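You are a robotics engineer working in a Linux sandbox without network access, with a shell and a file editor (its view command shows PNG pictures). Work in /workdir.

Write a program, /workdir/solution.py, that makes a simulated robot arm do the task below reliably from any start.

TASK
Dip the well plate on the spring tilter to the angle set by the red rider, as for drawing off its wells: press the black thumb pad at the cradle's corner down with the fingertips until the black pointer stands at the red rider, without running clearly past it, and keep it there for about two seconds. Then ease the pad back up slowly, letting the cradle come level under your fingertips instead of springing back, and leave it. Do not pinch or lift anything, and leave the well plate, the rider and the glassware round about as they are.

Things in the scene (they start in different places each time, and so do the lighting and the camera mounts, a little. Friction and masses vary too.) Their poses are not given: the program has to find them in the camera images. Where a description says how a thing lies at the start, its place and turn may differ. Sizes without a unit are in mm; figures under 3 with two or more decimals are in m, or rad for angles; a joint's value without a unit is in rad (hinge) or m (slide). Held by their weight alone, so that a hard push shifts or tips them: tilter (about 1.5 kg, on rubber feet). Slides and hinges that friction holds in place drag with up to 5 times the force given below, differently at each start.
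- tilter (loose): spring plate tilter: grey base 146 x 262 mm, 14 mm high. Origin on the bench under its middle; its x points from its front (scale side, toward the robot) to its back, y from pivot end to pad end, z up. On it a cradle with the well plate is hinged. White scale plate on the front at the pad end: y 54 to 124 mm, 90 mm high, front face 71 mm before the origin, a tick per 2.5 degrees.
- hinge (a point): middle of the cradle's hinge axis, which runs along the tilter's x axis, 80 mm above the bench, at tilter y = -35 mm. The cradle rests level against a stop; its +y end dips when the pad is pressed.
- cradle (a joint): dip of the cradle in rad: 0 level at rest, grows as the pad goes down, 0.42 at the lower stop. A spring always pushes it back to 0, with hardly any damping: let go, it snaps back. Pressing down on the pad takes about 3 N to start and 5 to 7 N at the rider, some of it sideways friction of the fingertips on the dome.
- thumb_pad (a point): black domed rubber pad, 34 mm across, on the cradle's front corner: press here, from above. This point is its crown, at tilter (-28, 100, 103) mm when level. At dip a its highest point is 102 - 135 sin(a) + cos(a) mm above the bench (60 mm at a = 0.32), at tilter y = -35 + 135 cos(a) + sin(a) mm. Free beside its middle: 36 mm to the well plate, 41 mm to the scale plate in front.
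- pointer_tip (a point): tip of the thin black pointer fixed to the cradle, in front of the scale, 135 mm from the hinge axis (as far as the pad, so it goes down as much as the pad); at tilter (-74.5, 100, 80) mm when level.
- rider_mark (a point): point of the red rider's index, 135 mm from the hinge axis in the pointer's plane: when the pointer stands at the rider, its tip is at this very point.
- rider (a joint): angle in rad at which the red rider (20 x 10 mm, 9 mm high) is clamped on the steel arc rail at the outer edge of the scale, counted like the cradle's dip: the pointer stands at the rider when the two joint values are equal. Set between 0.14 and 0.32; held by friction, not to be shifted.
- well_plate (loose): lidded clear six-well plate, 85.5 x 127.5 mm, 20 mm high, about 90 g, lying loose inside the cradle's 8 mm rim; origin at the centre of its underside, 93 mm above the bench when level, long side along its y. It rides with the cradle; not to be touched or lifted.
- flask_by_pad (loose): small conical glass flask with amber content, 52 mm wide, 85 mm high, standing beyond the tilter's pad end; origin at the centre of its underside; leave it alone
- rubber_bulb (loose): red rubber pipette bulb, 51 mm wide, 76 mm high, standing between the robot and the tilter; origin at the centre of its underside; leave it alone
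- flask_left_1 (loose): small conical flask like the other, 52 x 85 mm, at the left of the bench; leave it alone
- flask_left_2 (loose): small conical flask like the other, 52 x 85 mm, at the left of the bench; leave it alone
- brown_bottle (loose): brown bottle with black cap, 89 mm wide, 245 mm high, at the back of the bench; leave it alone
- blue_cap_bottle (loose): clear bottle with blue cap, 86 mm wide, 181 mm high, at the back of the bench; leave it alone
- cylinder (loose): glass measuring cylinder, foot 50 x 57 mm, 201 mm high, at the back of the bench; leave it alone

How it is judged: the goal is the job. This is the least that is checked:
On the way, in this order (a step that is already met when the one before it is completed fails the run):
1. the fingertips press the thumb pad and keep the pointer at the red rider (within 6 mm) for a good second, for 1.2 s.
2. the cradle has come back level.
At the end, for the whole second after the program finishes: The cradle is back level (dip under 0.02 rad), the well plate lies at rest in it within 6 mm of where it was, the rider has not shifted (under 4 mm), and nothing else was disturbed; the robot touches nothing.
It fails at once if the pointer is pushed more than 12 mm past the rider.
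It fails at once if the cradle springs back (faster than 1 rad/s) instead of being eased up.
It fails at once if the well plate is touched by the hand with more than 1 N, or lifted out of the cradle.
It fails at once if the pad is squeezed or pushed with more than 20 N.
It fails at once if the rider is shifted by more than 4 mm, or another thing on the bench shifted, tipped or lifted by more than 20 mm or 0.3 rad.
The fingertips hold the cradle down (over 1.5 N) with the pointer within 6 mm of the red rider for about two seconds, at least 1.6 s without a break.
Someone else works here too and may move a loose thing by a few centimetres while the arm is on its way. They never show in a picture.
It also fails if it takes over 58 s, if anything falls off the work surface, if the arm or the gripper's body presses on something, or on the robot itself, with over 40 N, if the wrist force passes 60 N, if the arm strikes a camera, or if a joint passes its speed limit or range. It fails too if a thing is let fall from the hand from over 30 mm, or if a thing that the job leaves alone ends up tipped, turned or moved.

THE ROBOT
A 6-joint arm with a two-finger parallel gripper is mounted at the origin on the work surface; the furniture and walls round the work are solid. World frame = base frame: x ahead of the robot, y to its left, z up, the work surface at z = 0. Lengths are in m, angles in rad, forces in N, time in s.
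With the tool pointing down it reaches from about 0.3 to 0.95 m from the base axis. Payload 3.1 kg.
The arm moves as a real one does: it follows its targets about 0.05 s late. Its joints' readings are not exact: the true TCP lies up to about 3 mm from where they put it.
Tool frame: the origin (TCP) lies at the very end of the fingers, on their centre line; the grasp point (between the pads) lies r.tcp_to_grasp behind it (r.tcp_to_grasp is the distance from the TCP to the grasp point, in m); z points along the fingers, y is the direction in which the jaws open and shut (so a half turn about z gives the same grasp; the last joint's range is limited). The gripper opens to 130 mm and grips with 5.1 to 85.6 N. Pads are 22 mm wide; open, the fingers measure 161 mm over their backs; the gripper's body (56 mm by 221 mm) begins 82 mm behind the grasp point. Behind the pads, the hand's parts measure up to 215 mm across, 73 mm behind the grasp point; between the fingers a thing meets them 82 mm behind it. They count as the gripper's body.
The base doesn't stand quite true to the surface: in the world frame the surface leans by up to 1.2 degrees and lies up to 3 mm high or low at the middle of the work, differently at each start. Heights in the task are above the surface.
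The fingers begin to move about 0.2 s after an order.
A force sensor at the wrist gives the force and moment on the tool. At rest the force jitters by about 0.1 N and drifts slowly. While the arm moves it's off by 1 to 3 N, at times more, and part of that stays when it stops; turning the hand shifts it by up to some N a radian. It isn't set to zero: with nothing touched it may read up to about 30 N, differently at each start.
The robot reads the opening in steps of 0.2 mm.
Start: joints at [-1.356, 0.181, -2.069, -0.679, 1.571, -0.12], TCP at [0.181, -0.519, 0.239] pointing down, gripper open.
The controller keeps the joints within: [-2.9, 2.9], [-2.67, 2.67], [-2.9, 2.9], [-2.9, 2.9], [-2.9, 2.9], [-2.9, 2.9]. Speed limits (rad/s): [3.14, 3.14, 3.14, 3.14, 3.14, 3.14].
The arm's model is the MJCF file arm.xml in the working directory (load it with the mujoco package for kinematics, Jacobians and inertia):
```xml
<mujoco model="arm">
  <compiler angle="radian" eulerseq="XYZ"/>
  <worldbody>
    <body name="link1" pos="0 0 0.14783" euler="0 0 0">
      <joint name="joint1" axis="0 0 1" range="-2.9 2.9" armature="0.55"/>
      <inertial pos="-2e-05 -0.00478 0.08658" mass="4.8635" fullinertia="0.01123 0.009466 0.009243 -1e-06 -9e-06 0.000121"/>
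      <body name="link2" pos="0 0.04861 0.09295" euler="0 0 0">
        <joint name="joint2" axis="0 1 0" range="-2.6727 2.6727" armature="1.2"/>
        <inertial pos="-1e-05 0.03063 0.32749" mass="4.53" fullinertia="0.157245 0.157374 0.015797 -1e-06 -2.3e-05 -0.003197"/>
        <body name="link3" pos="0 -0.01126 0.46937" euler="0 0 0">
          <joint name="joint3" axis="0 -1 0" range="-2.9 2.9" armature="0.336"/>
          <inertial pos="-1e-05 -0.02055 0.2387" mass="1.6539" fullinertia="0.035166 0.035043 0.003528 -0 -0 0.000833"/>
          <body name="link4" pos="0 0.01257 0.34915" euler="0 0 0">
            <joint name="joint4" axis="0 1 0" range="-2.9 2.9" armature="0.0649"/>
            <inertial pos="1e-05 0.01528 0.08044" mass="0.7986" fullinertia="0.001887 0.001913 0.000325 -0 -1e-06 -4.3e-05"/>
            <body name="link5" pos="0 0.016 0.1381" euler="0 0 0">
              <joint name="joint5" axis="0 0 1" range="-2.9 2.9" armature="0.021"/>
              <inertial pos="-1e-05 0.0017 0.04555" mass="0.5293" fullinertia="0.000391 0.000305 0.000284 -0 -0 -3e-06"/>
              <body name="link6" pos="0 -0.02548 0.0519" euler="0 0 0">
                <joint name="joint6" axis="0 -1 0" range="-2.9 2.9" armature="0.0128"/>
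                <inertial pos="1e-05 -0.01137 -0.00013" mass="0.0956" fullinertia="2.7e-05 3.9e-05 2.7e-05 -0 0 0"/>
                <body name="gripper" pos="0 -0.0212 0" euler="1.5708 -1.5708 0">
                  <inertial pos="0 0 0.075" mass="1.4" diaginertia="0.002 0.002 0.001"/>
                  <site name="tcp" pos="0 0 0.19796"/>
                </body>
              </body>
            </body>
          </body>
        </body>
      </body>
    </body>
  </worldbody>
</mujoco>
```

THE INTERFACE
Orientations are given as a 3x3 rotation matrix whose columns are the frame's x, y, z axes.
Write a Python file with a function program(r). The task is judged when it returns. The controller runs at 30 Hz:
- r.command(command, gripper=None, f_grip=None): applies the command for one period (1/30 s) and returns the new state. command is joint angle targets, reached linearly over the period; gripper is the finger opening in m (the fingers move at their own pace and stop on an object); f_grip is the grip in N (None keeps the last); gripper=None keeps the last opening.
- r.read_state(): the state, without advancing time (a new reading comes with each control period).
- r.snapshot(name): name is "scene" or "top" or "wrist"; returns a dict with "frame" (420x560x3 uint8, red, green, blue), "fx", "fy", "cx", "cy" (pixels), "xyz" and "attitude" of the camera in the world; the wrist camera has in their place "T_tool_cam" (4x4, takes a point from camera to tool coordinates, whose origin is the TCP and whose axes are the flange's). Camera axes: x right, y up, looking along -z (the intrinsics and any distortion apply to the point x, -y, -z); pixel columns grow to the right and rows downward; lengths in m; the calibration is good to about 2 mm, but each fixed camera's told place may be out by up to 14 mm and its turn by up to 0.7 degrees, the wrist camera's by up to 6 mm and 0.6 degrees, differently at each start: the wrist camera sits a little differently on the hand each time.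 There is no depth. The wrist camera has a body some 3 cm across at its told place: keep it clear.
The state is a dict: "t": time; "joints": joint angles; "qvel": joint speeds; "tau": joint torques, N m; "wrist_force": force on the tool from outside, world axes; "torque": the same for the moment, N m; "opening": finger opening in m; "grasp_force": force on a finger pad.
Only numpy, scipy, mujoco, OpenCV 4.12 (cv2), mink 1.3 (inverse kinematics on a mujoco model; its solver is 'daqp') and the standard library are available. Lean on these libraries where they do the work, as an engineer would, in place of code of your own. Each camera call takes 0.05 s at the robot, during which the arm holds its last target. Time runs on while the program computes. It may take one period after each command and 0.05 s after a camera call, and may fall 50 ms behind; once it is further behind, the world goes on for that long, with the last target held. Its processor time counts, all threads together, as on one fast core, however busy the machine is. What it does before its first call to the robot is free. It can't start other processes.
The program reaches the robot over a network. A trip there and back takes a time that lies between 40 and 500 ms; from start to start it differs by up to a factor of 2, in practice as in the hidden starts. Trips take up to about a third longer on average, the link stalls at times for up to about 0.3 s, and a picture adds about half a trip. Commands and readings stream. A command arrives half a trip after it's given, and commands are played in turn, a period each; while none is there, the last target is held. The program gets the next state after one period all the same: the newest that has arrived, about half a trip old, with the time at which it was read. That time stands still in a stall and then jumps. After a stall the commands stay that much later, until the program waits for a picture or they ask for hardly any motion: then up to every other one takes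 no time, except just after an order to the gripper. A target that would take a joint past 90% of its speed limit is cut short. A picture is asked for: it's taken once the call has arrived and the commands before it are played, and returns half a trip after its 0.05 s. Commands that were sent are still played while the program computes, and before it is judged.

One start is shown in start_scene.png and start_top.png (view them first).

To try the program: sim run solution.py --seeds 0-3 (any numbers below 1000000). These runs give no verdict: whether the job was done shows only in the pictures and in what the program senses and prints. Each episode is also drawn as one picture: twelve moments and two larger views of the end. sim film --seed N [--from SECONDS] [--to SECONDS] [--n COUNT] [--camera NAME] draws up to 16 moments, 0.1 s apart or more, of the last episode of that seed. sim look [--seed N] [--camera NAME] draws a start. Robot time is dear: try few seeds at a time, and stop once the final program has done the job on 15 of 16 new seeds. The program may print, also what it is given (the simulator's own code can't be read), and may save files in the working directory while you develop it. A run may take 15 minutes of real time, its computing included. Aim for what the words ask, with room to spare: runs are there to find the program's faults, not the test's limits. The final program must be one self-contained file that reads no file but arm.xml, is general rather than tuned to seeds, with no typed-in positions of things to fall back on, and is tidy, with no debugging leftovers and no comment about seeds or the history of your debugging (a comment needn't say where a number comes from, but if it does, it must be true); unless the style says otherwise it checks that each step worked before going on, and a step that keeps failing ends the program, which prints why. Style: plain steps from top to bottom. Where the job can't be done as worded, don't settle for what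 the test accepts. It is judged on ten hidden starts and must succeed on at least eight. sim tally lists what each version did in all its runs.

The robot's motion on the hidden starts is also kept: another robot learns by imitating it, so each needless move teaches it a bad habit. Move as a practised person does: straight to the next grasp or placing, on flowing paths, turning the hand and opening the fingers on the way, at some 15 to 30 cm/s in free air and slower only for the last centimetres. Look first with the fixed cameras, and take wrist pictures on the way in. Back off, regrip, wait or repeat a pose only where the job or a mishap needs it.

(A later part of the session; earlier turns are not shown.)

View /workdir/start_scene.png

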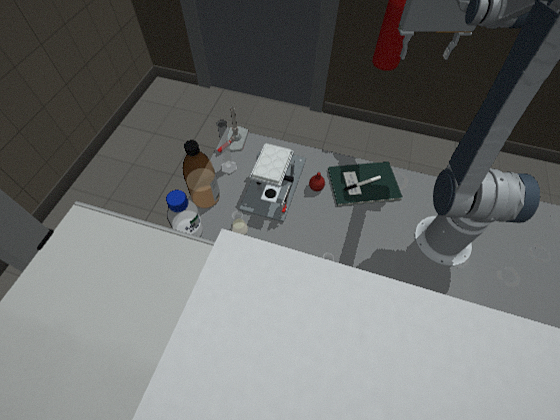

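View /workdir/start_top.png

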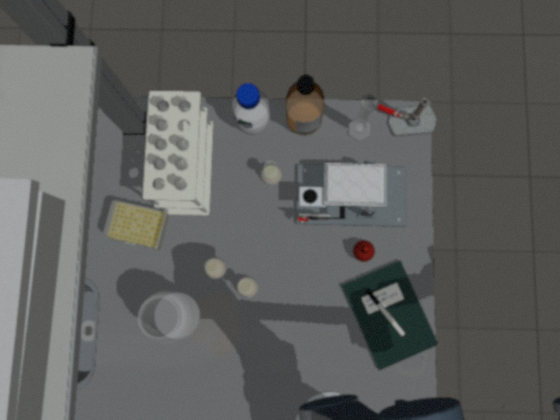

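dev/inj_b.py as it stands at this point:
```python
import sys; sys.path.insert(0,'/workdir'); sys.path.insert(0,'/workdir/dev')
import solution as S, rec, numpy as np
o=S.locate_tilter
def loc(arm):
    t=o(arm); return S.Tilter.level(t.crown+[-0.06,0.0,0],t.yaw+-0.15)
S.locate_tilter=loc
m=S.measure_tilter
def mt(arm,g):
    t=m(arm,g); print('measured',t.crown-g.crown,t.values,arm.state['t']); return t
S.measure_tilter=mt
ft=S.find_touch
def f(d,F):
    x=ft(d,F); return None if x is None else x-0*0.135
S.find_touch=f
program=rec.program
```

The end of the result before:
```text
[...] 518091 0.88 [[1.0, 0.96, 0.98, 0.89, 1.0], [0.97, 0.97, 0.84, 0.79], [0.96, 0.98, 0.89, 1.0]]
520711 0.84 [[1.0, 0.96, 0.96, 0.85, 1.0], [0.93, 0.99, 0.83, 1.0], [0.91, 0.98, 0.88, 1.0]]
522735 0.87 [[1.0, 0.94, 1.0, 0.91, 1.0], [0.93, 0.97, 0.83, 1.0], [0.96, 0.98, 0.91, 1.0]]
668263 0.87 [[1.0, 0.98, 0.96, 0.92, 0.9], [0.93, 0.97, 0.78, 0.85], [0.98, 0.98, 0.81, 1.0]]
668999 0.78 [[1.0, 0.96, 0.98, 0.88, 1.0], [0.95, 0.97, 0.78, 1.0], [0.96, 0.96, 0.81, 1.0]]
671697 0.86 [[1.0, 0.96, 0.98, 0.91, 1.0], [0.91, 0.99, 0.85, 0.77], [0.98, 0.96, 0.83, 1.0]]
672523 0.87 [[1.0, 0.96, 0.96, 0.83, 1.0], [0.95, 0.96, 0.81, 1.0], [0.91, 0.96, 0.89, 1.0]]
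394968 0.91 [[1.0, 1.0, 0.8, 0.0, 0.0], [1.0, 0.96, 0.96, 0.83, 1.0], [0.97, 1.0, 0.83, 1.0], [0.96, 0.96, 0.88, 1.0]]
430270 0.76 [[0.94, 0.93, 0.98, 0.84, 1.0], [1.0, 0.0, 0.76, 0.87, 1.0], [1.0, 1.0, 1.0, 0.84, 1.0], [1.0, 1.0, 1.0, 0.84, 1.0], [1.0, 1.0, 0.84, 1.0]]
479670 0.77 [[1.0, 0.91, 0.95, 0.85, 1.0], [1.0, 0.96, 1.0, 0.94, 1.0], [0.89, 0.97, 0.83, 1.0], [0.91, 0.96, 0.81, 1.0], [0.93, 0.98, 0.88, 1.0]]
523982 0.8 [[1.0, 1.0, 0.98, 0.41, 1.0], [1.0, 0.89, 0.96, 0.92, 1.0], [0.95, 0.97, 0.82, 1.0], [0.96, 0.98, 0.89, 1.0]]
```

```bash
cd /workdir; cat > dev/inj_e.py <<'E'
import sys; sys.path.insert(0,'/workdir'); sys.path.insert(0,'/workdir/dev')
import solution as S, rec, numpy as np
m=S.measure_tilter; n=[0]
def mt(arm,g):
    t=m(arm,g); n[0]+=1
    if n[0]==1: t=S.Tilter(t.values+[0,0,.028,0,0,0,0,0])
    return t
S.measure_tilter=mt
program=rec.program
E
sim run dev/inj_b.py --seeds 13; sim run dev/inj_e.py --seeds 16; cat solution.py
```

```text
seed 13: ran (17.4 s, 0.12 s of it while the program computed)
  peaks (forces smoothed over 0.04 s; joint_speed as a share of its limit): {'wrist_N': 6.58, 'joint_speed': 0.35}
  printed:
    measured [ 0.0522 -0.0048  0.0027] [ 0.4934  0.048   0.0006  0.0207  0.001   0.0224 -0.      0.325 ] 5.4083
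    Held at 0.329 rad, with the rider at 0.319 rad.
    The cradle is level again (0.003 rad).
    data/r_1799227652393.pkl
seed 13 drawn, picture: /workdir/pics/film_19_13.png
1 run
seed 16: ran (16.32 s, 0.05 s of it while the program computed)
  peaks (forces smoothed over 0.04 s; joint_speed as a share of its limit): {'wrist_N': 4.71, 'joint_speed': 0.35}
  printed:
    The fingertips did not feel the pad.
    Stopped: the wrist camera does not show the pad, the pointer and the rider.
    data/r_1799227700445.pkl
seed 16 drawn, picture: /workdir/pics/film_20_16.png
1 run
"""Dip the spring tilter's cradle to the red rider, hold it there and ease it back.

The top camera finds the tilter roughly. The hand comes in with its fingers shut and
leans a little, so that the wrist camera sees the pad and the front of the scale at
once. Outlines of the black and red parts, fitted to a wrist picture, give the tilter's
pose and the rider's angle. The press is counted from where the fingertips feel the pad,
and a picture taken while holding shows whether the pointer stands at the rider.
"""
import itertools
from dataclasses import dataclass

import cv2
import mink
import mujoco
import numpy as np
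from scipy.ndimage import map_coordinates
from scipy.optimize import least_squares
from scipy.spatial import ConvexHull
from scipy.spatial.transform import Rotation, Slerp

MODEL = mujoco.MjModel.from_xml_path("arm.xml")
PERIOD = 1 / 30

# The tilter. Cradle and rider have frames at the hinge, turned by their angles.
HINGE = np.array([0.0, -0.035, 0.080])
RADIUS = 0.135                                  # hinge to pad, pointer tip and rider mark
DOME_CENTRE = np.array([-0.028, RADIUS, 0.001])
DOME_RADIUS = 0.022
PAD_CROWN = HINGE + DOME_CENTRE + [0, 0, DOME_RADIUS]
SCALE_X = -0.071                                # the scale plate's front face

GOOD_MATCH = 0.65                               # correlation of a template with a picture

# The hand at the tilter.
HEADING = np.radians(150)        # of the tool's x axis (camera side) from the tilter's x axis
HEADING_LIMIT = np.radians(150)  # from the pad's bearing; keeps the last joint in range
LEAN = np.radians(15)            # toward the camera side, away from the well plate
SETBACK = 0.002                  # of the fingertips on the dome, away from the scale plate
TIP_ALLOWANCE = 0.003            # the tips touch about this much higher than the geometry says
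LOOK_OFFSET = np.array([0.010, -0.020, 0.058])  # from the crown; the fingers hide nothing

# The press.
PAD_SPEED = 0.02                 # 0.15 rad/s of the cradle, down and up
TOUCH_ZONE = 0.012               # the pad is felt within this of where it was seen
TOUCH_FORCE = 1.6                # least jump in the force that counts as the touch
TOUCH_LAG = 0.0012               # the jump shows about this far past the touch
FORCE_LIMIT = 15.0
TOLERANCE = 0.0025               # pointer to rider
HOLD_TIME = 1.6                  # after the checking picture; about 2 s in all


class Failure(Exception):
    """A step did not work."""


# ---------------------------------------------------------------- geometry

def pose(rotation, position):
    matrix = np.eye(4)
    matrix[:3, :3], matrix[:3, 3] = rotation, position
    return matrix


def about_z(angle):
    return Rotation.from_euler("z", angle).as_matrix()


def smoothstep(u):
    u = np.clip(u, 0.0, 1.0)
    return u * u * (3 - 2 * u)


class Tilter:
    """An estimate: origin (3), rotation vector (3), the cradle's dip, the rider's angle."""

    def __init__(self, values):
        self.values = np.array(values, float)
        self.origin = self.values[:3]
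        self.rotation = Rotation.from_rotvec(self.values[3:6]).as_matrix()
        self.yaw, self.dip, self.rider = self.values[5:]
        self.crown = self.origin + self.rotation @ PAD_CROWN

    @classmethod
    def level(cls, crown, yaw):
        return cls([*(crown - about_z(yaw) @ PAD_CROWN), 0, 0, yaw, 0, 0])

    def at_angles(self, dip, rider):
        return Tilter([*self.values[:6], dip, rider])

    def place(self, points, angle):
        """World places of points given in a frame turned by angle about the hinge."""
        x, y, z = points.T
        c, s = np.cos(angle), np.sin(angle)
        turned = np.stack([x, c * y + s * z, c * z - s * y], -1)
        return (turned + HINGE) @ self.rotation.T + self.origin

    def place_part(self, part):
        return self.place(part.corners, self.rider if part.red else self.dip)


@dataclass
class Part:
    """A convex part of the cradle (black) or of the rider (red)."""
    corners: np.ndarray
    red: bool = False


def box_mm(xs, ys, zs):
    return np.array(list(itertools.product(xs, ys, zs))) / 1000


def dome():
    around, down = np.meshgrid(np.radians(np.arange(0, 360, 15)), np.radians([20, 36, 51]))
    unit = np.stack([np.sin(down) * np.cos(around), np.sin(down) * np.sin(around), np.cos(down)], -1)
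    return DOME_CENTRE + DOME_RADIUS * unit.reshape(-1, 3)


# The boxes were measured from wrist pictures. The pointer's thin end is left out, as it
# merges with the ticks.
PARTS = {
    "pad": Part(dome()),
    "bracket": Part(box_mm((-75.1, -47.2), (54.2, 66.5), (-0.4, 10.9))),
    "pointer": Part(box_mm((-75.4, -73.6), (54.2, 104.0), (-2.4, 2.4))),
    "rider": Part(box_mm((-79.3, -71.4), (142.4, 162.1), (-4.2, 4.2)), red=True),
    "index": Part(box_mm((-75.4, -73.6), (135.0, 142.4), (-1.2, 1.2)), red=True),
}


# ---------------------------------------------------------------- vision

class Picture:
    def __init__(self, shot, camera_pose):
        self.frame = shot["frame"]
        self.focal = np.array([shot["fx"], -shot["fy"]])
        self.centre = np.array([shot["cx"], shot["cy"]])
        self.attitude, self.position = camera_pose[:3, :3], camera_pose[:3, 3]
        smooth = cv2.GaussianBlur(self.frame.astype(np.float32), (0, 0), 0.7)
        red, green, blue = cv2.split(smooth)
        self.brightness = np.maximum(red, np.maximum(green, blue))
        self.redness = (red - np.maximum(green, blue)) / (red + 20)

    def project(self, points):
        local = (points - self.position) @ self.attitude
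        return self.centre + self.focal * local[..., :2] / -local[..., 2:]

    def carry_to_height(self, points, height):
        """Move points along their lines of sight to a level plane."""
        rays = points - self.position
        return self.position + rays * (height - self.position[2]) / rays[:, 2:]


def sample(image, pixels):
    return map_coordinates(image, [pixels[..., 1], pixels[..., 0]], order=1, mode="nearest")


def match_from_above(picture, image, ground, middle, yaws, draw):
    """The level tilter whose template draw(yaw) fits the image best, and the fit's score.

    The image is first mapped onto ground, a level grid of points. The template is
    centred on middle, a point in the tilter's frame.
    """
    view = cv2.remap(image, picture.project(ground).astype(np.float32), None, cv2.INTER_LINEAR,
                     borderValue=float(np.median(image[::4, ::4])))
    matches = []
    for yaw in yaws:
        template = draw(yaw)
        scores = cv2.matchTemplate(view, template, cv2.TM_CCOEFF_NORMED)
        _, score, _, (column, row) = cv2.minMaxLoc(scores)
        point = ground[row + len(template) // 2, column + len(template) // 2]
        matches.append((Tilter.level(point + about_z(yaw) @ (PAD_CROWN - middle), yaw), score))
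    return max(matches, key=lambda match: match[1])


def grid(centre, half_width, cell):
    count = round(half_width / cell)
    u, v = np.mgrid[-count:count + 1, -count:count + 1] * cell
    return np.stack([u, v, np.zeros_like(u)], -1) + centre


def find_from_afar(picture):
    """Search the arm's reach for the bright plate and the black pad on its white tab."""
    cell, middle = 0.003, np.array([0.0, 0.025, PAD_CROWN[2]])

    def draw(yaw):
        x, y, _ = np.moveaxis(grid(0, 0.108, cell) @ about_z(yaw) + middle, -1, 0)
        template = np.full(x.shape, 0.4, np.float32)
        template[(abs(x) < 0.046) & (abs(y) < 0.067)] = 1
        template[(abs(x - PAD_CROWN[0]) < 0.022) & (y > 0.06) & (y < 0.123)] = 1
        template[np.hypot(x - PAD_CROWN[0], y - PAD_CROWN[1]) < 0.017] = 0
        return template

    whiteness = picture.frame.min(2).astype(np.float32)
    return match_from_above(picture, whiteness, grid([0.55, 0, middle[2]], 0.45, cell), middle,
                            np.radians(np.arange(-42, 43, 3)), draw)


def find_black_parts(picture, guess):
    """Search a wrist picture round the guess for the level cradle's pad, bracket and pointer."""
    cell, half, middle = 0.0015, 42, np.array([-0.050, 0.065, 0.090])

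    def middle_at(yaw):
        return guess.crown + about_z(yaw) @ (middle - PAD_CROWN)

    def draw(yaw):
        trial, centre = Tilter.level(guess.crown, yaw), middle_at(yaw)
        template = np.zeros((2 * half + 1, 2 * half + 1), np.float32)
        for part in PARTS.values():
            if not part.red:
                cells = (picture.carry_to_height(trial.place_part(part), centre[2]) - centre) / cell
                outline = cv2.convexHull(np.rint(16 * (cells[:, 1::-1] + half)).astype(np.int32))
                cv2.fillConvexPoly(template, outline, 1, shift=4)
        return cv2.GaussianBlur(template, (0, 0), 1.0)

    # Closing fills in the black parts, but neither wide shadows nor the gripper's body.
    surroundings = cv2.morphologyEx(picture.brightness, cv2.MORPH_CLOSE, np.ones((75, 75)))
    darkness = 1 / (picture.brightness + 30) - 1 / (surroundings + 30)
    return match_from_above(picture, darkness, grid(middle_at(guess.yaw), 0.18, cell), middle,
                            guess.yaw + np.radians(np.arange(-24, 25, 3)), draw)


def best_angle(picture, tilter, image, part, angles):
    """The angle about the hinge at which the part covers the highest values of the image."""
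    inside = np.linspace(part.corners.mean(0), part.corners, 6)[:-1].reshape(-1, 3)
    return max(angles, key=lambda a: sample(image, picture.project(tilter.place(inside, a))).mean())


def find_edges(picture, tilter, names, reach):
    """For points on the parts' outlines, the edges that lie within reach (pixels) of them.

    Returns, a row for each point: its part's name, its place on the part, the outline's
    outward normal, the edge's pixel, and whether there was an edge at all.
    """
    pixels = {name: picture.project(tilter.place_part(PARTS[name])) for name in names}
    hulls = {name: ConvexHull(pixels[name]) for name in names}
    steps = np.arange(-reach - 1, reach + 1.1, 0.5)
    rows = []
    for name in names:
        part = PARTS[name]
        ring = np.append(hulls[name].vertices, hulls[name].vertices[0])
        sides = np.diff(pixels[name][ring], axis=0)
        lengths = np.linalg.norm(sides, axis=1)
        ends = np.append(0, np.cumsum(lengths))
        along = np.arange(1, ends[-1], 2.5)
        points = np.stack([np.interp(along, ends, c) for c in part.corners[ring].T], -1)
        normals = (sides[:, ::-1] * [1, -1] / lengths[:, None])[np.searchsorted(ends, along) - 1]
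        outline = picture.project(tilter.place(points, tilter.rider if part.red else tilter.dip))

        free = np.ones(len(points), bool)
        for other in set(names) - {name}:
            planes = hulls[other].equations
            free &= (outline @ planes[:, :2].T + planes[:, 2]).max(1) > 1.5
        points, normals, outline = points[free], normals[free], outline[free]

        across = outline[:, None] + steps[:, None] * normals[:, None]
        profile = -sample(picture.redness, across) if part.red else sample(picture.brightness, across)
        rise = profile[:, 2:] - profile[:, :-2]
        before, here, after = rise[:, :-2], rise[:, 1:-1], rise[:, 2:]
        # Rises out of black count for more than the edges of shadows.
        strength = here if part.red else here / (profile[:, :-4] + 10)
        strength = np.where((here >= before) & (here > after), strength, 0)
        peak = np.arange(len(points)), strength.argmax(1)
        bend = np.minimum((before - 2 * here + after)[peak], -1e-6)
        offset = steps[peak[1] + 2] + np.clip(0.25 * (before - after)[peak] / bend, -0.5, 0.5)
        rows.append(([name] * len(points), points, normals, outline + offset[:, None] * normals,
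                     strength[peak] > 0.06))
    return [np.concatenate(column) for column in zip(*rows)]


def fit_outlines(picture, guess, spread, names):
    """Fit the named parts to a wrist picture; spread is how far each value may be from the guess.

    Returns None unless most of every part's outline then lies on an edge.
    """
    tilter = guess
    for reach in (10, 5, 2.5):
        owners, points, normals, edges, found = find_edges(picture, tilter, names, reach)
        red = np.array([PARTS[name].red for name in owners])

        def misses(trial):
            outline = picture.project(trial.place(points, np.where(red, trial.rider, trial.dip)))
            return ((outline - edges) * normals).sum(1)

        def residuals(scaled):
            return np.append(misses(Tilter(guess.values + scaled * spread))[found], scaled)

        result = least_squares(residuals, (tilter.values - guess.values) / spread, loss="soft_l1",
                               f_scale=0.5, x_scale="jac", ftol=1e-4, max_nfev=25)
        tilter = Tilter(guess.values + result.x * spread)
    on_edge = found & (abs(misses(tilter)) < 1.2)
    if all(on_edge[owners == name].mean() > 0.55 for name in names if name != "index"):
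        return tilter
    return None


def measure_at_rest(picture, guess):
    """The tilter's pose and the rider's angle, from a rough guess at the level cradle."""
    rider = best_angle(picture, guess, picture.redness, PARTS["rider"], np.arange(0.08, 0.38, 0.01))
    spread = np.array([0.03, 0.03, 0.004, 0.005, 0.005, 0.2, 1e-4, 0.1])
    return fit_outlines(picture, guess.at_angles(0, rider), spread, list(PARTS))


def measure_dip(picture, tilter):
    """The cradle's dip and the rider's angle on a tilter whose pose is known."""
    dip = best_angle(picture, tilter, -picture.brightness, PARTS["pointer"], np.arange(-0.02, 0.42, 0.01))
    spread = np.array([0.001, 0.001, 0.0005, 0.001, 0.001, 0.002, 0.1, 0.003])
    names = [name for name in PARTS if name != "pad"]    # the fingers cover the pad
    return fit_outlines(picture, tilter.at_angles(dip, tilter.rider), spread, names)


# ---------------------------------------------------------------- the arm

class Arm:
    def __init__(self, robot):
        self.robot = robot
        self.state = robot.read_state()
        self.configuration = mink.Configuration(MODEL)
        self.task = mink.FrameTask("tcp", "site", position_cost=1.0, orientation_cost=0.3)
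        self.joints = np.array(self.state["joints"])
        self.target = self.tool_pose(self.joints)

    def tool_pose(self, joints):
        self.configuration.update(joints)
        return self.configuration.get_transform_frame_to_world("tcp", "site").as_matrix()

    def step_to(self, target):
        """Command a tool pose for one period, with the fingers shut."""
        self.configuration.update(self.joints)
        self.task.set_target(mink.SE3.from_matrix(target))
        for _ in range(3):
            change = mink.solve_ik(self.configuration, [self.task], 1.0, "daqp", damping=1e-6)
            self.configuration.integrate_inplace(change, 1.0)
        if np.linalg.norm(self.task.compute_error(self.configuration)) > 0.002:
            raise Failure("the arm cannot reach the pad")
        self.joints, self.target = self.configuration.q.copy(), target
        self.state = self.robot.command(self.joints, gripper=0.0, f_grip=30.0)

    def move_to(self, goal, speed=0.28):
        """Go to a tool pose in one smooth, slightly arched move, turning the hand on the way."""
        start = self.target
        # Headings are counted so that the turn does not cross the last joint's gap.
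        first, last = (np.mod(np.arctan2(m[1, 0], m[0, 0]) + 2.4, 2 * np.pi) for m in (start, goal))
        tilts = Slerp([0, 1], Rotation.from_matrix([start[:3, :3], about_z(first - last) @ goal[:3, :3]]))
        way = goal[:3, 3] - start[:3, 3]
        distance = np.linalg.norm(way)
        ramp = np.clip(distance / speed, 0.35, 0.6)
        duration = ramp + max(distance / speed, abs(last - first) / 1.5, ramp)
        times = np.arange(PERIOD / 2, duration, PERIOD)
        progress = np.cumsum(smoothstep(times / ramp) * smoothstep((duration - times) / ramp))
        for u in progress / progress[-1]:
            position = start[:3, 3] + u * way + [0, 0, 0.15 * distance * u * (1 - u)]
            self.step_to(pose(about_z(u * (last - first)) @ tilts(u).as_matrix(), position))

    def fixed_picture(self, name):
        shot = self.robot.snapshot(name)
        return Picture(shot, pose(shot["attitude"], shot["xyz"]))

    def wait(self, duration):
        until = self.state["t"] + duration
        while self.state["t"] < until:
            self.step_to(self.target)

    def wrist_picture(self):
        for _ in range(3):    # the arm follows its targets a little late
            self.step_to(self.target)
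        shot = self.robot.snapshot("wrist")
        self.state = self.robot.read_state()
        return Picture(shot, self.tool_pose(self.joints) @ shot["T_tool_cam"])


def look_pose(tilter, higher=0.0):
    """Just above the pad, with the hand already turned and leaning as it will press."""
    bearing = np.arctan2(tilter.crown[1], tilter.crown[0])
    heading = min(tilter.yaw + HEADING, bearing + HEADING_LIMIT)
    attitude = Rotation.from_euler("ZYX", [heading, LEAN, np.pi]).as_matrix()
    return pose(attitude, tilter.crown + tilter.rotation @ LOOK_OFFSET + [0, 0, higher])


class Stroke:
    """The fingertips' way from where they are, onto the pad and down the pad's arc.

    A place on it is a depth: how far along it below the touch that the camera expects.
    """

    def __init__(self, arm, tilter):
        self.arm, self.tilter = arm, tilter
        self.attitude = look_pose(tilter)[:3, :3]
        self.touch = 0.0        # depth at which the pad was felt
        self.arc_start = 0.0    # follows it gradually, so that the path has no jump
        self.expected_height = self.position(0.0)[2]
        self.start = self.depth = self.depth_of(arm.target)
        self.speed = 0.0
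        # The hand lines up with the pad on the way down, and stays so on the way up.
        self.aside = arm.target[:3, 3] - self.position(self.start)
        self.turn = Slerp([0, 1], Rotation.from_matrix([self.attitude, arm.target[:3, :3]]))
        self.off_line = 1.0

    def position(self, depth):
        """The flat of the fingertips lies on the dome and rolls on it as the cradle turns."""
        dip = max(depth - self.arc_start, 0.0) / RADIUS
        up = -self.attitude[:, 2]
        roll = DOME_RADIUS * (dip - self.tilter.rider / 2) * np.cross(up, self.tilter.rotation[:, 0])
        on_dome = DOME_RADIUS * up + roll - SETBACK * self.attitude[:, 0]
        rise = TIP_ALLOWANCE - min(depth, self.arc_start)
        return self.tilter.place(DOME_CENTRE, dip) + on_dome + [0, 0, rise]

    def depth_of(self, tool_pose):
        """The depth of a tool pose above or near the touch."""
        return self.expected_height - tool_pose[2, 3]

    def step_toward(self, goal):
        """One period along the stroke, slow on and near the pad. False once the goal is reached."""
        left = goal - self.depth
        if abs(left) < 1e-5:
            self.speed = 0.0
            return False
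        clearance = max(-TOUCH_ZONE - 0.001 - self.depth, 0.0)
        acceleration = 0.3 if clearance else 0.05
        self.speed = min(self.speed + acceleration * PERIOD,
                         np.sqrt(PAD_SPEED ** 2 + 2 * acceleration * clearance),
                         np.sqrt(2 * acceleration * abs(left)))
        self.depth += np.clip(left, -self.speed * PERIOD, self.speed * PERIOD)
        self.arc_start += np.clip(self.touch - self.arc_start, -0.001, 0.001)
        self.off_line = min(self.off_line,
                            smoothstep((self.depth + TOUCH_ZONE) / (self.start + TOUCH_ZONE)))
        self.arm.step_to(pose(self.turn(self.off_line).as_matrix(),
                              self.position(self.depth) + self.off_line * self.aside))
        return True

    def run_to(self, goal):
        while self.step_toward(goal):
            pass


def find_touch(depths, forces):
    """The touch's depth, from the sharpest jump in the upward force; None if there is none."""
    best_jump, best = TOUCH_FORCE, None
    for i in range(4, len(depths) - 2):
        depth = (depths[i - 1] + depths[i]) / 2
        jump = np.mean(forces[i:i + 3]) - np.mean(forces[i - 4:i])
        if abs(depth) < TOUCH_ZONE and jump > best_jump:
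            best_jump, best = jump, depth - TOUCH_LAG
    return best


# ---------------------------------------------------------------- the steps

def locate_tilter(arm):
    for camera in ("top", "scene", "top"):
        tilter, score = find_from_afar(arm.fixed_picture(camera))
        if score > GOOD_MATCH:
            return tilter
    raise Failure("the fixed cameras do not show the tilter")


def in_good_view(arm, picture, tilter):
    """The hand is over the pad, and the camera is not looking at the scale edge on."""
    off_pad = np.linalg.norm(arm.target[:3, 3] - look_pose(tilter)[:3, 3])
    before_scale = SCALE_X - (picture.position - tilter.origin) @ tilter.rotation[:, 0]
    return off_pad < 0.045 and before_scale > 0.035


def measure_tilter(arm, guess):
    """Measure from above the pad. If the tilter has been moved, follow it and look again."""
    for _ in range(5):
        picture = arm.wrist_picture()
        rough, score = find_black_parts(picture, guess)
        tilter = measure_at_rest(picture, rough)
        if tilter is not None and in_good_view(arm, picture, tilter) and 0.11 < tilter.rider < 0.35:
            return tilter
        if tilter is not None or score > GOOD_MATCH:
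            guess = rough
            arm.move_to(look_pose(guess))
        else:
            arm.move_to(look_pose(guess, higher=0.09))    # for a wider view
    raise Failure("the wrist camera does not show the pad, the pointer and the rider")


def press_pad(arm, stroke):
    """Go down in one stroke, as far past the felt touch as the rider asks for."""
    travel = RADIUS * stroke.tilter.rider
    force_at_rest, last_time = arm.state["wrist_force"], arm.state["t"]
    depths, forces = [], []
    while stroke.step_toward(stroke.touch + travel):
        if arm.state["t"] == last_time:    # no new reading
            continue
        last_time = arm.state["t"]
        force = arm.state["wrist_force"] - force_at_rest
        if np.linalg.norm(force) > FORCE_LIMIT:
            print("The fingertips met something harder than the spring.")
            return False
        depths.append(stroke.depth_of(arm.tool_pose(arm.state["joints"])))
        forces.append(force[2])
        touch = find_touch(depths, forces)
        if touch is not None:
            stroke.touch = touch
        elif depths[-1] > TOUCH_ZONE + 0.003 and np.mean(forces[-4:]) < TOUCH_FORCE:
            print("The fingertips did not feel the pad.")
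            return False
    return True


def hold_at_rider(arm, stroke):
    """See that the pointer stands at the rider, trim the press if it does not, and stay."""
    for _ in range(4):
        seen = measure_dip(arm.wrist_picture(), stroke.tilter)
        if seen is None:
            continue
        short = RADIUS * (seen.rider - seen.dip)
        if abs(short) < TOLERANCE:
            arm.wait(HOLD_TIME)
            print(f"Held at {seen.dip:.3f} rad, with the rider at {seen.rider:.3f} rad.")
            return True
        if abs(short) > 0.015:    # the fingertips cannot be on the pad
            break
        stroke.run_to(stroke.depth + short)
    print("The pointer was not seen at the rider.")
    return False


def ease_up(stroke):
    """Let the cradle come level under the fingertips, and rise clear of the pad."""
    stroke.run_to(-LOOK_OFFSET[2])


def check_level(arm, tilter):
    for _ in range(3):
        seen = measure_dip(arm.wrist_picture(), tilter)
        if seen is not None and seen.dip < 0.02:
            print(f"The cradle is level again ({seen.dip:.3f} rad).")
            return
    raise Failure("the cradle was not seen level")


def program(r):
    arm = Arm(r)
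    try:
        tilter = locate_tilter(arm)
        for _ in range(2):
            arm.move_to(look_pose(tilter))
            tilter = measure_tilter(arm, tilter)
            stroke = Stroke(arm, tilter)
            held = press_pad(arm, stroke) and hold_at_rider(arm, stroke)
            ease_up(stroke)
            if held:
                break
        else:
            raise Failure("the press failed twice")
        check_level(arm, tilter)
    except Failure as failure:
        print(f"Stopped: {failure}.")
```

```bash
cd /workdir; python - <<'E'
s=open('solution.py').read()
s=s.replace('''        return cls([*(crown - about_z(yaw) @ PAD_CROWN), 0, 0, yaw, 0, 0])
''','''        """Standing level on the bench, with its pad under or over the point crown."""
        x, y, _ = crown - about_z(yaw) @ PAD_CROWN
        return cls([x, y, 0, 0, 0, yaw, 0, 0])
''')
s=s.replace('''        return guess.crown + about_z(yaw) @ (middle - PAD_CROWN)
''','''        return Tilter.level(guess.crown, yaw).origin + about_z(yaw) @ middle
''')
s=s.replace('''    for _ in range(3):    # the arm follows''','''    for _ in range(3):    # the arm follows''')
open('solution.py','w').write(s)
E
sim run dev/inj_e.py --seeds 16 && sim run solution.py --seeds 1000-1003
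```

```text
seed 16: ran (19.03 s, 0.05 s of it while the program computed)
  peaks (forces smoothed over 0.04 s; joint_speed as a share of its limit): {'wrist_N': 4.72, 'joint_speed': 0.35}
  printed:
    The fingertips did not feel the pad.
    Held at 0.151 rad, with the rider at 0.156 rad.
    The cradle is level again (0.001 rad).
    data/r_1799227766785.pkl
seed 16 drawn, picture: /workdir/pics/film_21_16.png
1 run
seed 1000: ran (14.59 s, 0.05 s of it while the program computed)
  peaks (forces smoothed over 0.04 s; joint_speed as a share of its limit): {'wrist_N': 5.67, 'joint_speed': 0.35}
  printed:
    Held at 0.258 rad, with the rider at 0.251 rad.
    The cradle is level again (0.008 rad).
seed 1001: ran (13.65 s)
  peaks (forces smoothed over 0.04 s; joint_speed as a share of its limit): {'wrist_N': 6.46, 'joint_speed': 0.36}
  printed:
    Held at 0.186 rad, with the rider at 0.180 rad.
    The cradle is level again (-0.003 rad).
seed 1002: ran (15.38 s, 0.06 s of it while the program computed)
  peaks (forces smoothed over 0.04 s; joint_speed as a share of its limit): {'wrist_N': 6.82, 'joint_speed': 0.35}
  printed:
    Held at 0.314 rad, with the rider at 0.308 rad.
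    The cradle is level again (-0.002 rad).
seed 1003: ran (15.0 s, 0.06 s of it while the program computed)
  peaks (forces smoothed over 0.04 s; joint_speed as a share of its limit): {'wrist_N': 5.96, 'joint_speed': 0.36}
  printed:
    Held at 0.323 rad, with the rider at 0.327 rad.
    The cradle is level again (-0.005 rad).
seed 1000 drawn, picture: /workdir/pics/film_25_1000.png
seed 1001 drawn, picture: /workdir/pics/film_25_1001.png
seed 1002 drawn, picture: /workdir/pics/film_25_1002.png
seed 1003 drawn, picture: /workdir/pics/film_25_1003.png
4 run
```

View /workdir/pics/film_25_1003.png

```bash
cd /workdir; sim film --seed 1003 --from 4.5 --to 15 --n 16 --camera wrist
```

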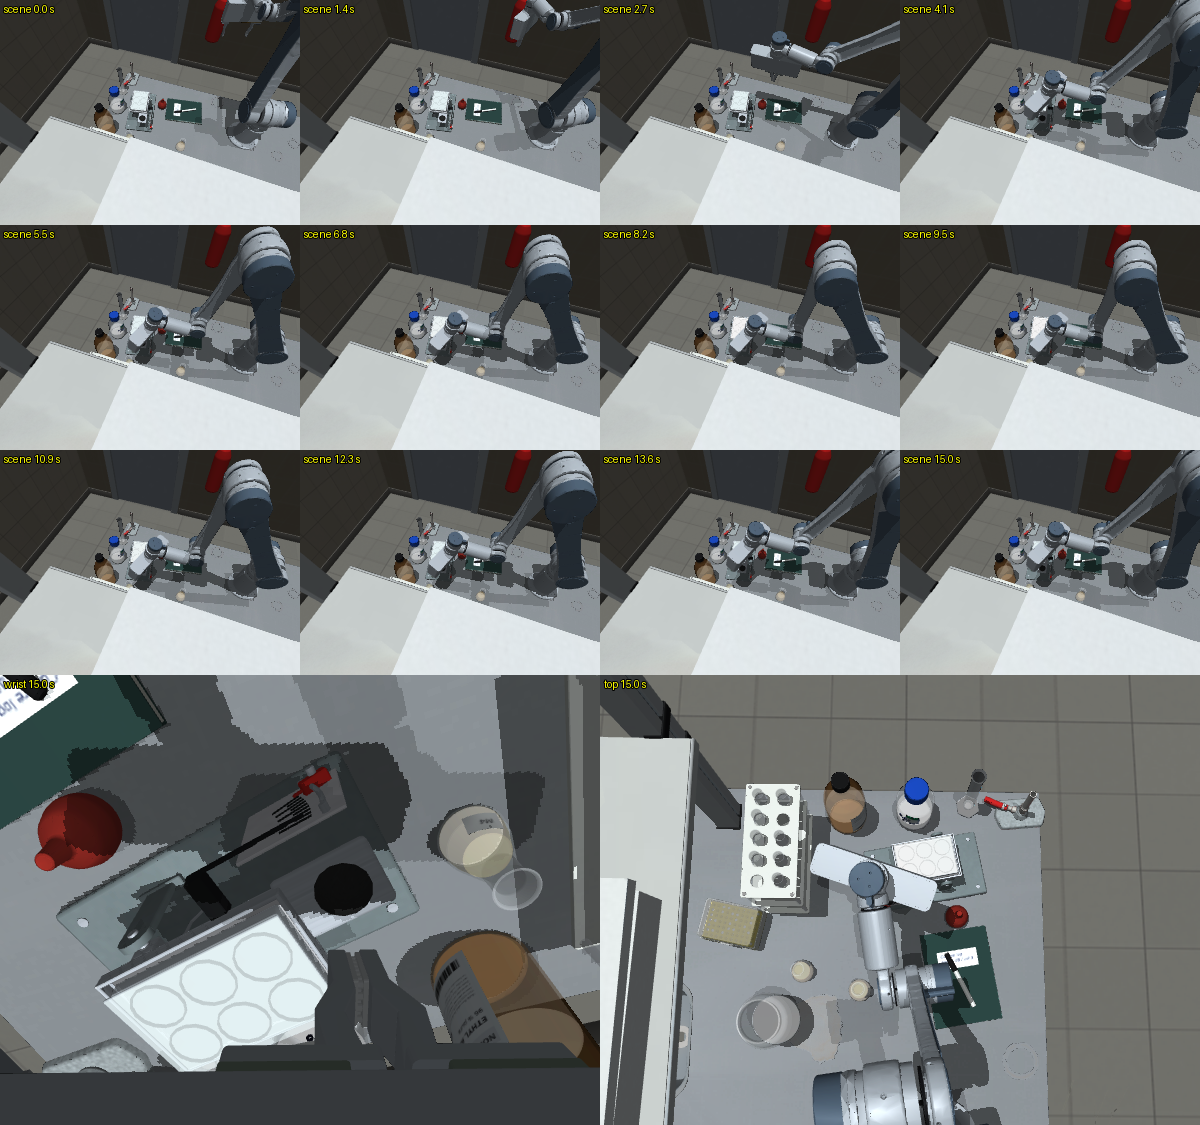

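```text
picture: /workdir/pics/part_11_1003.png
```

View /workdir/pics/part_11_1003.png

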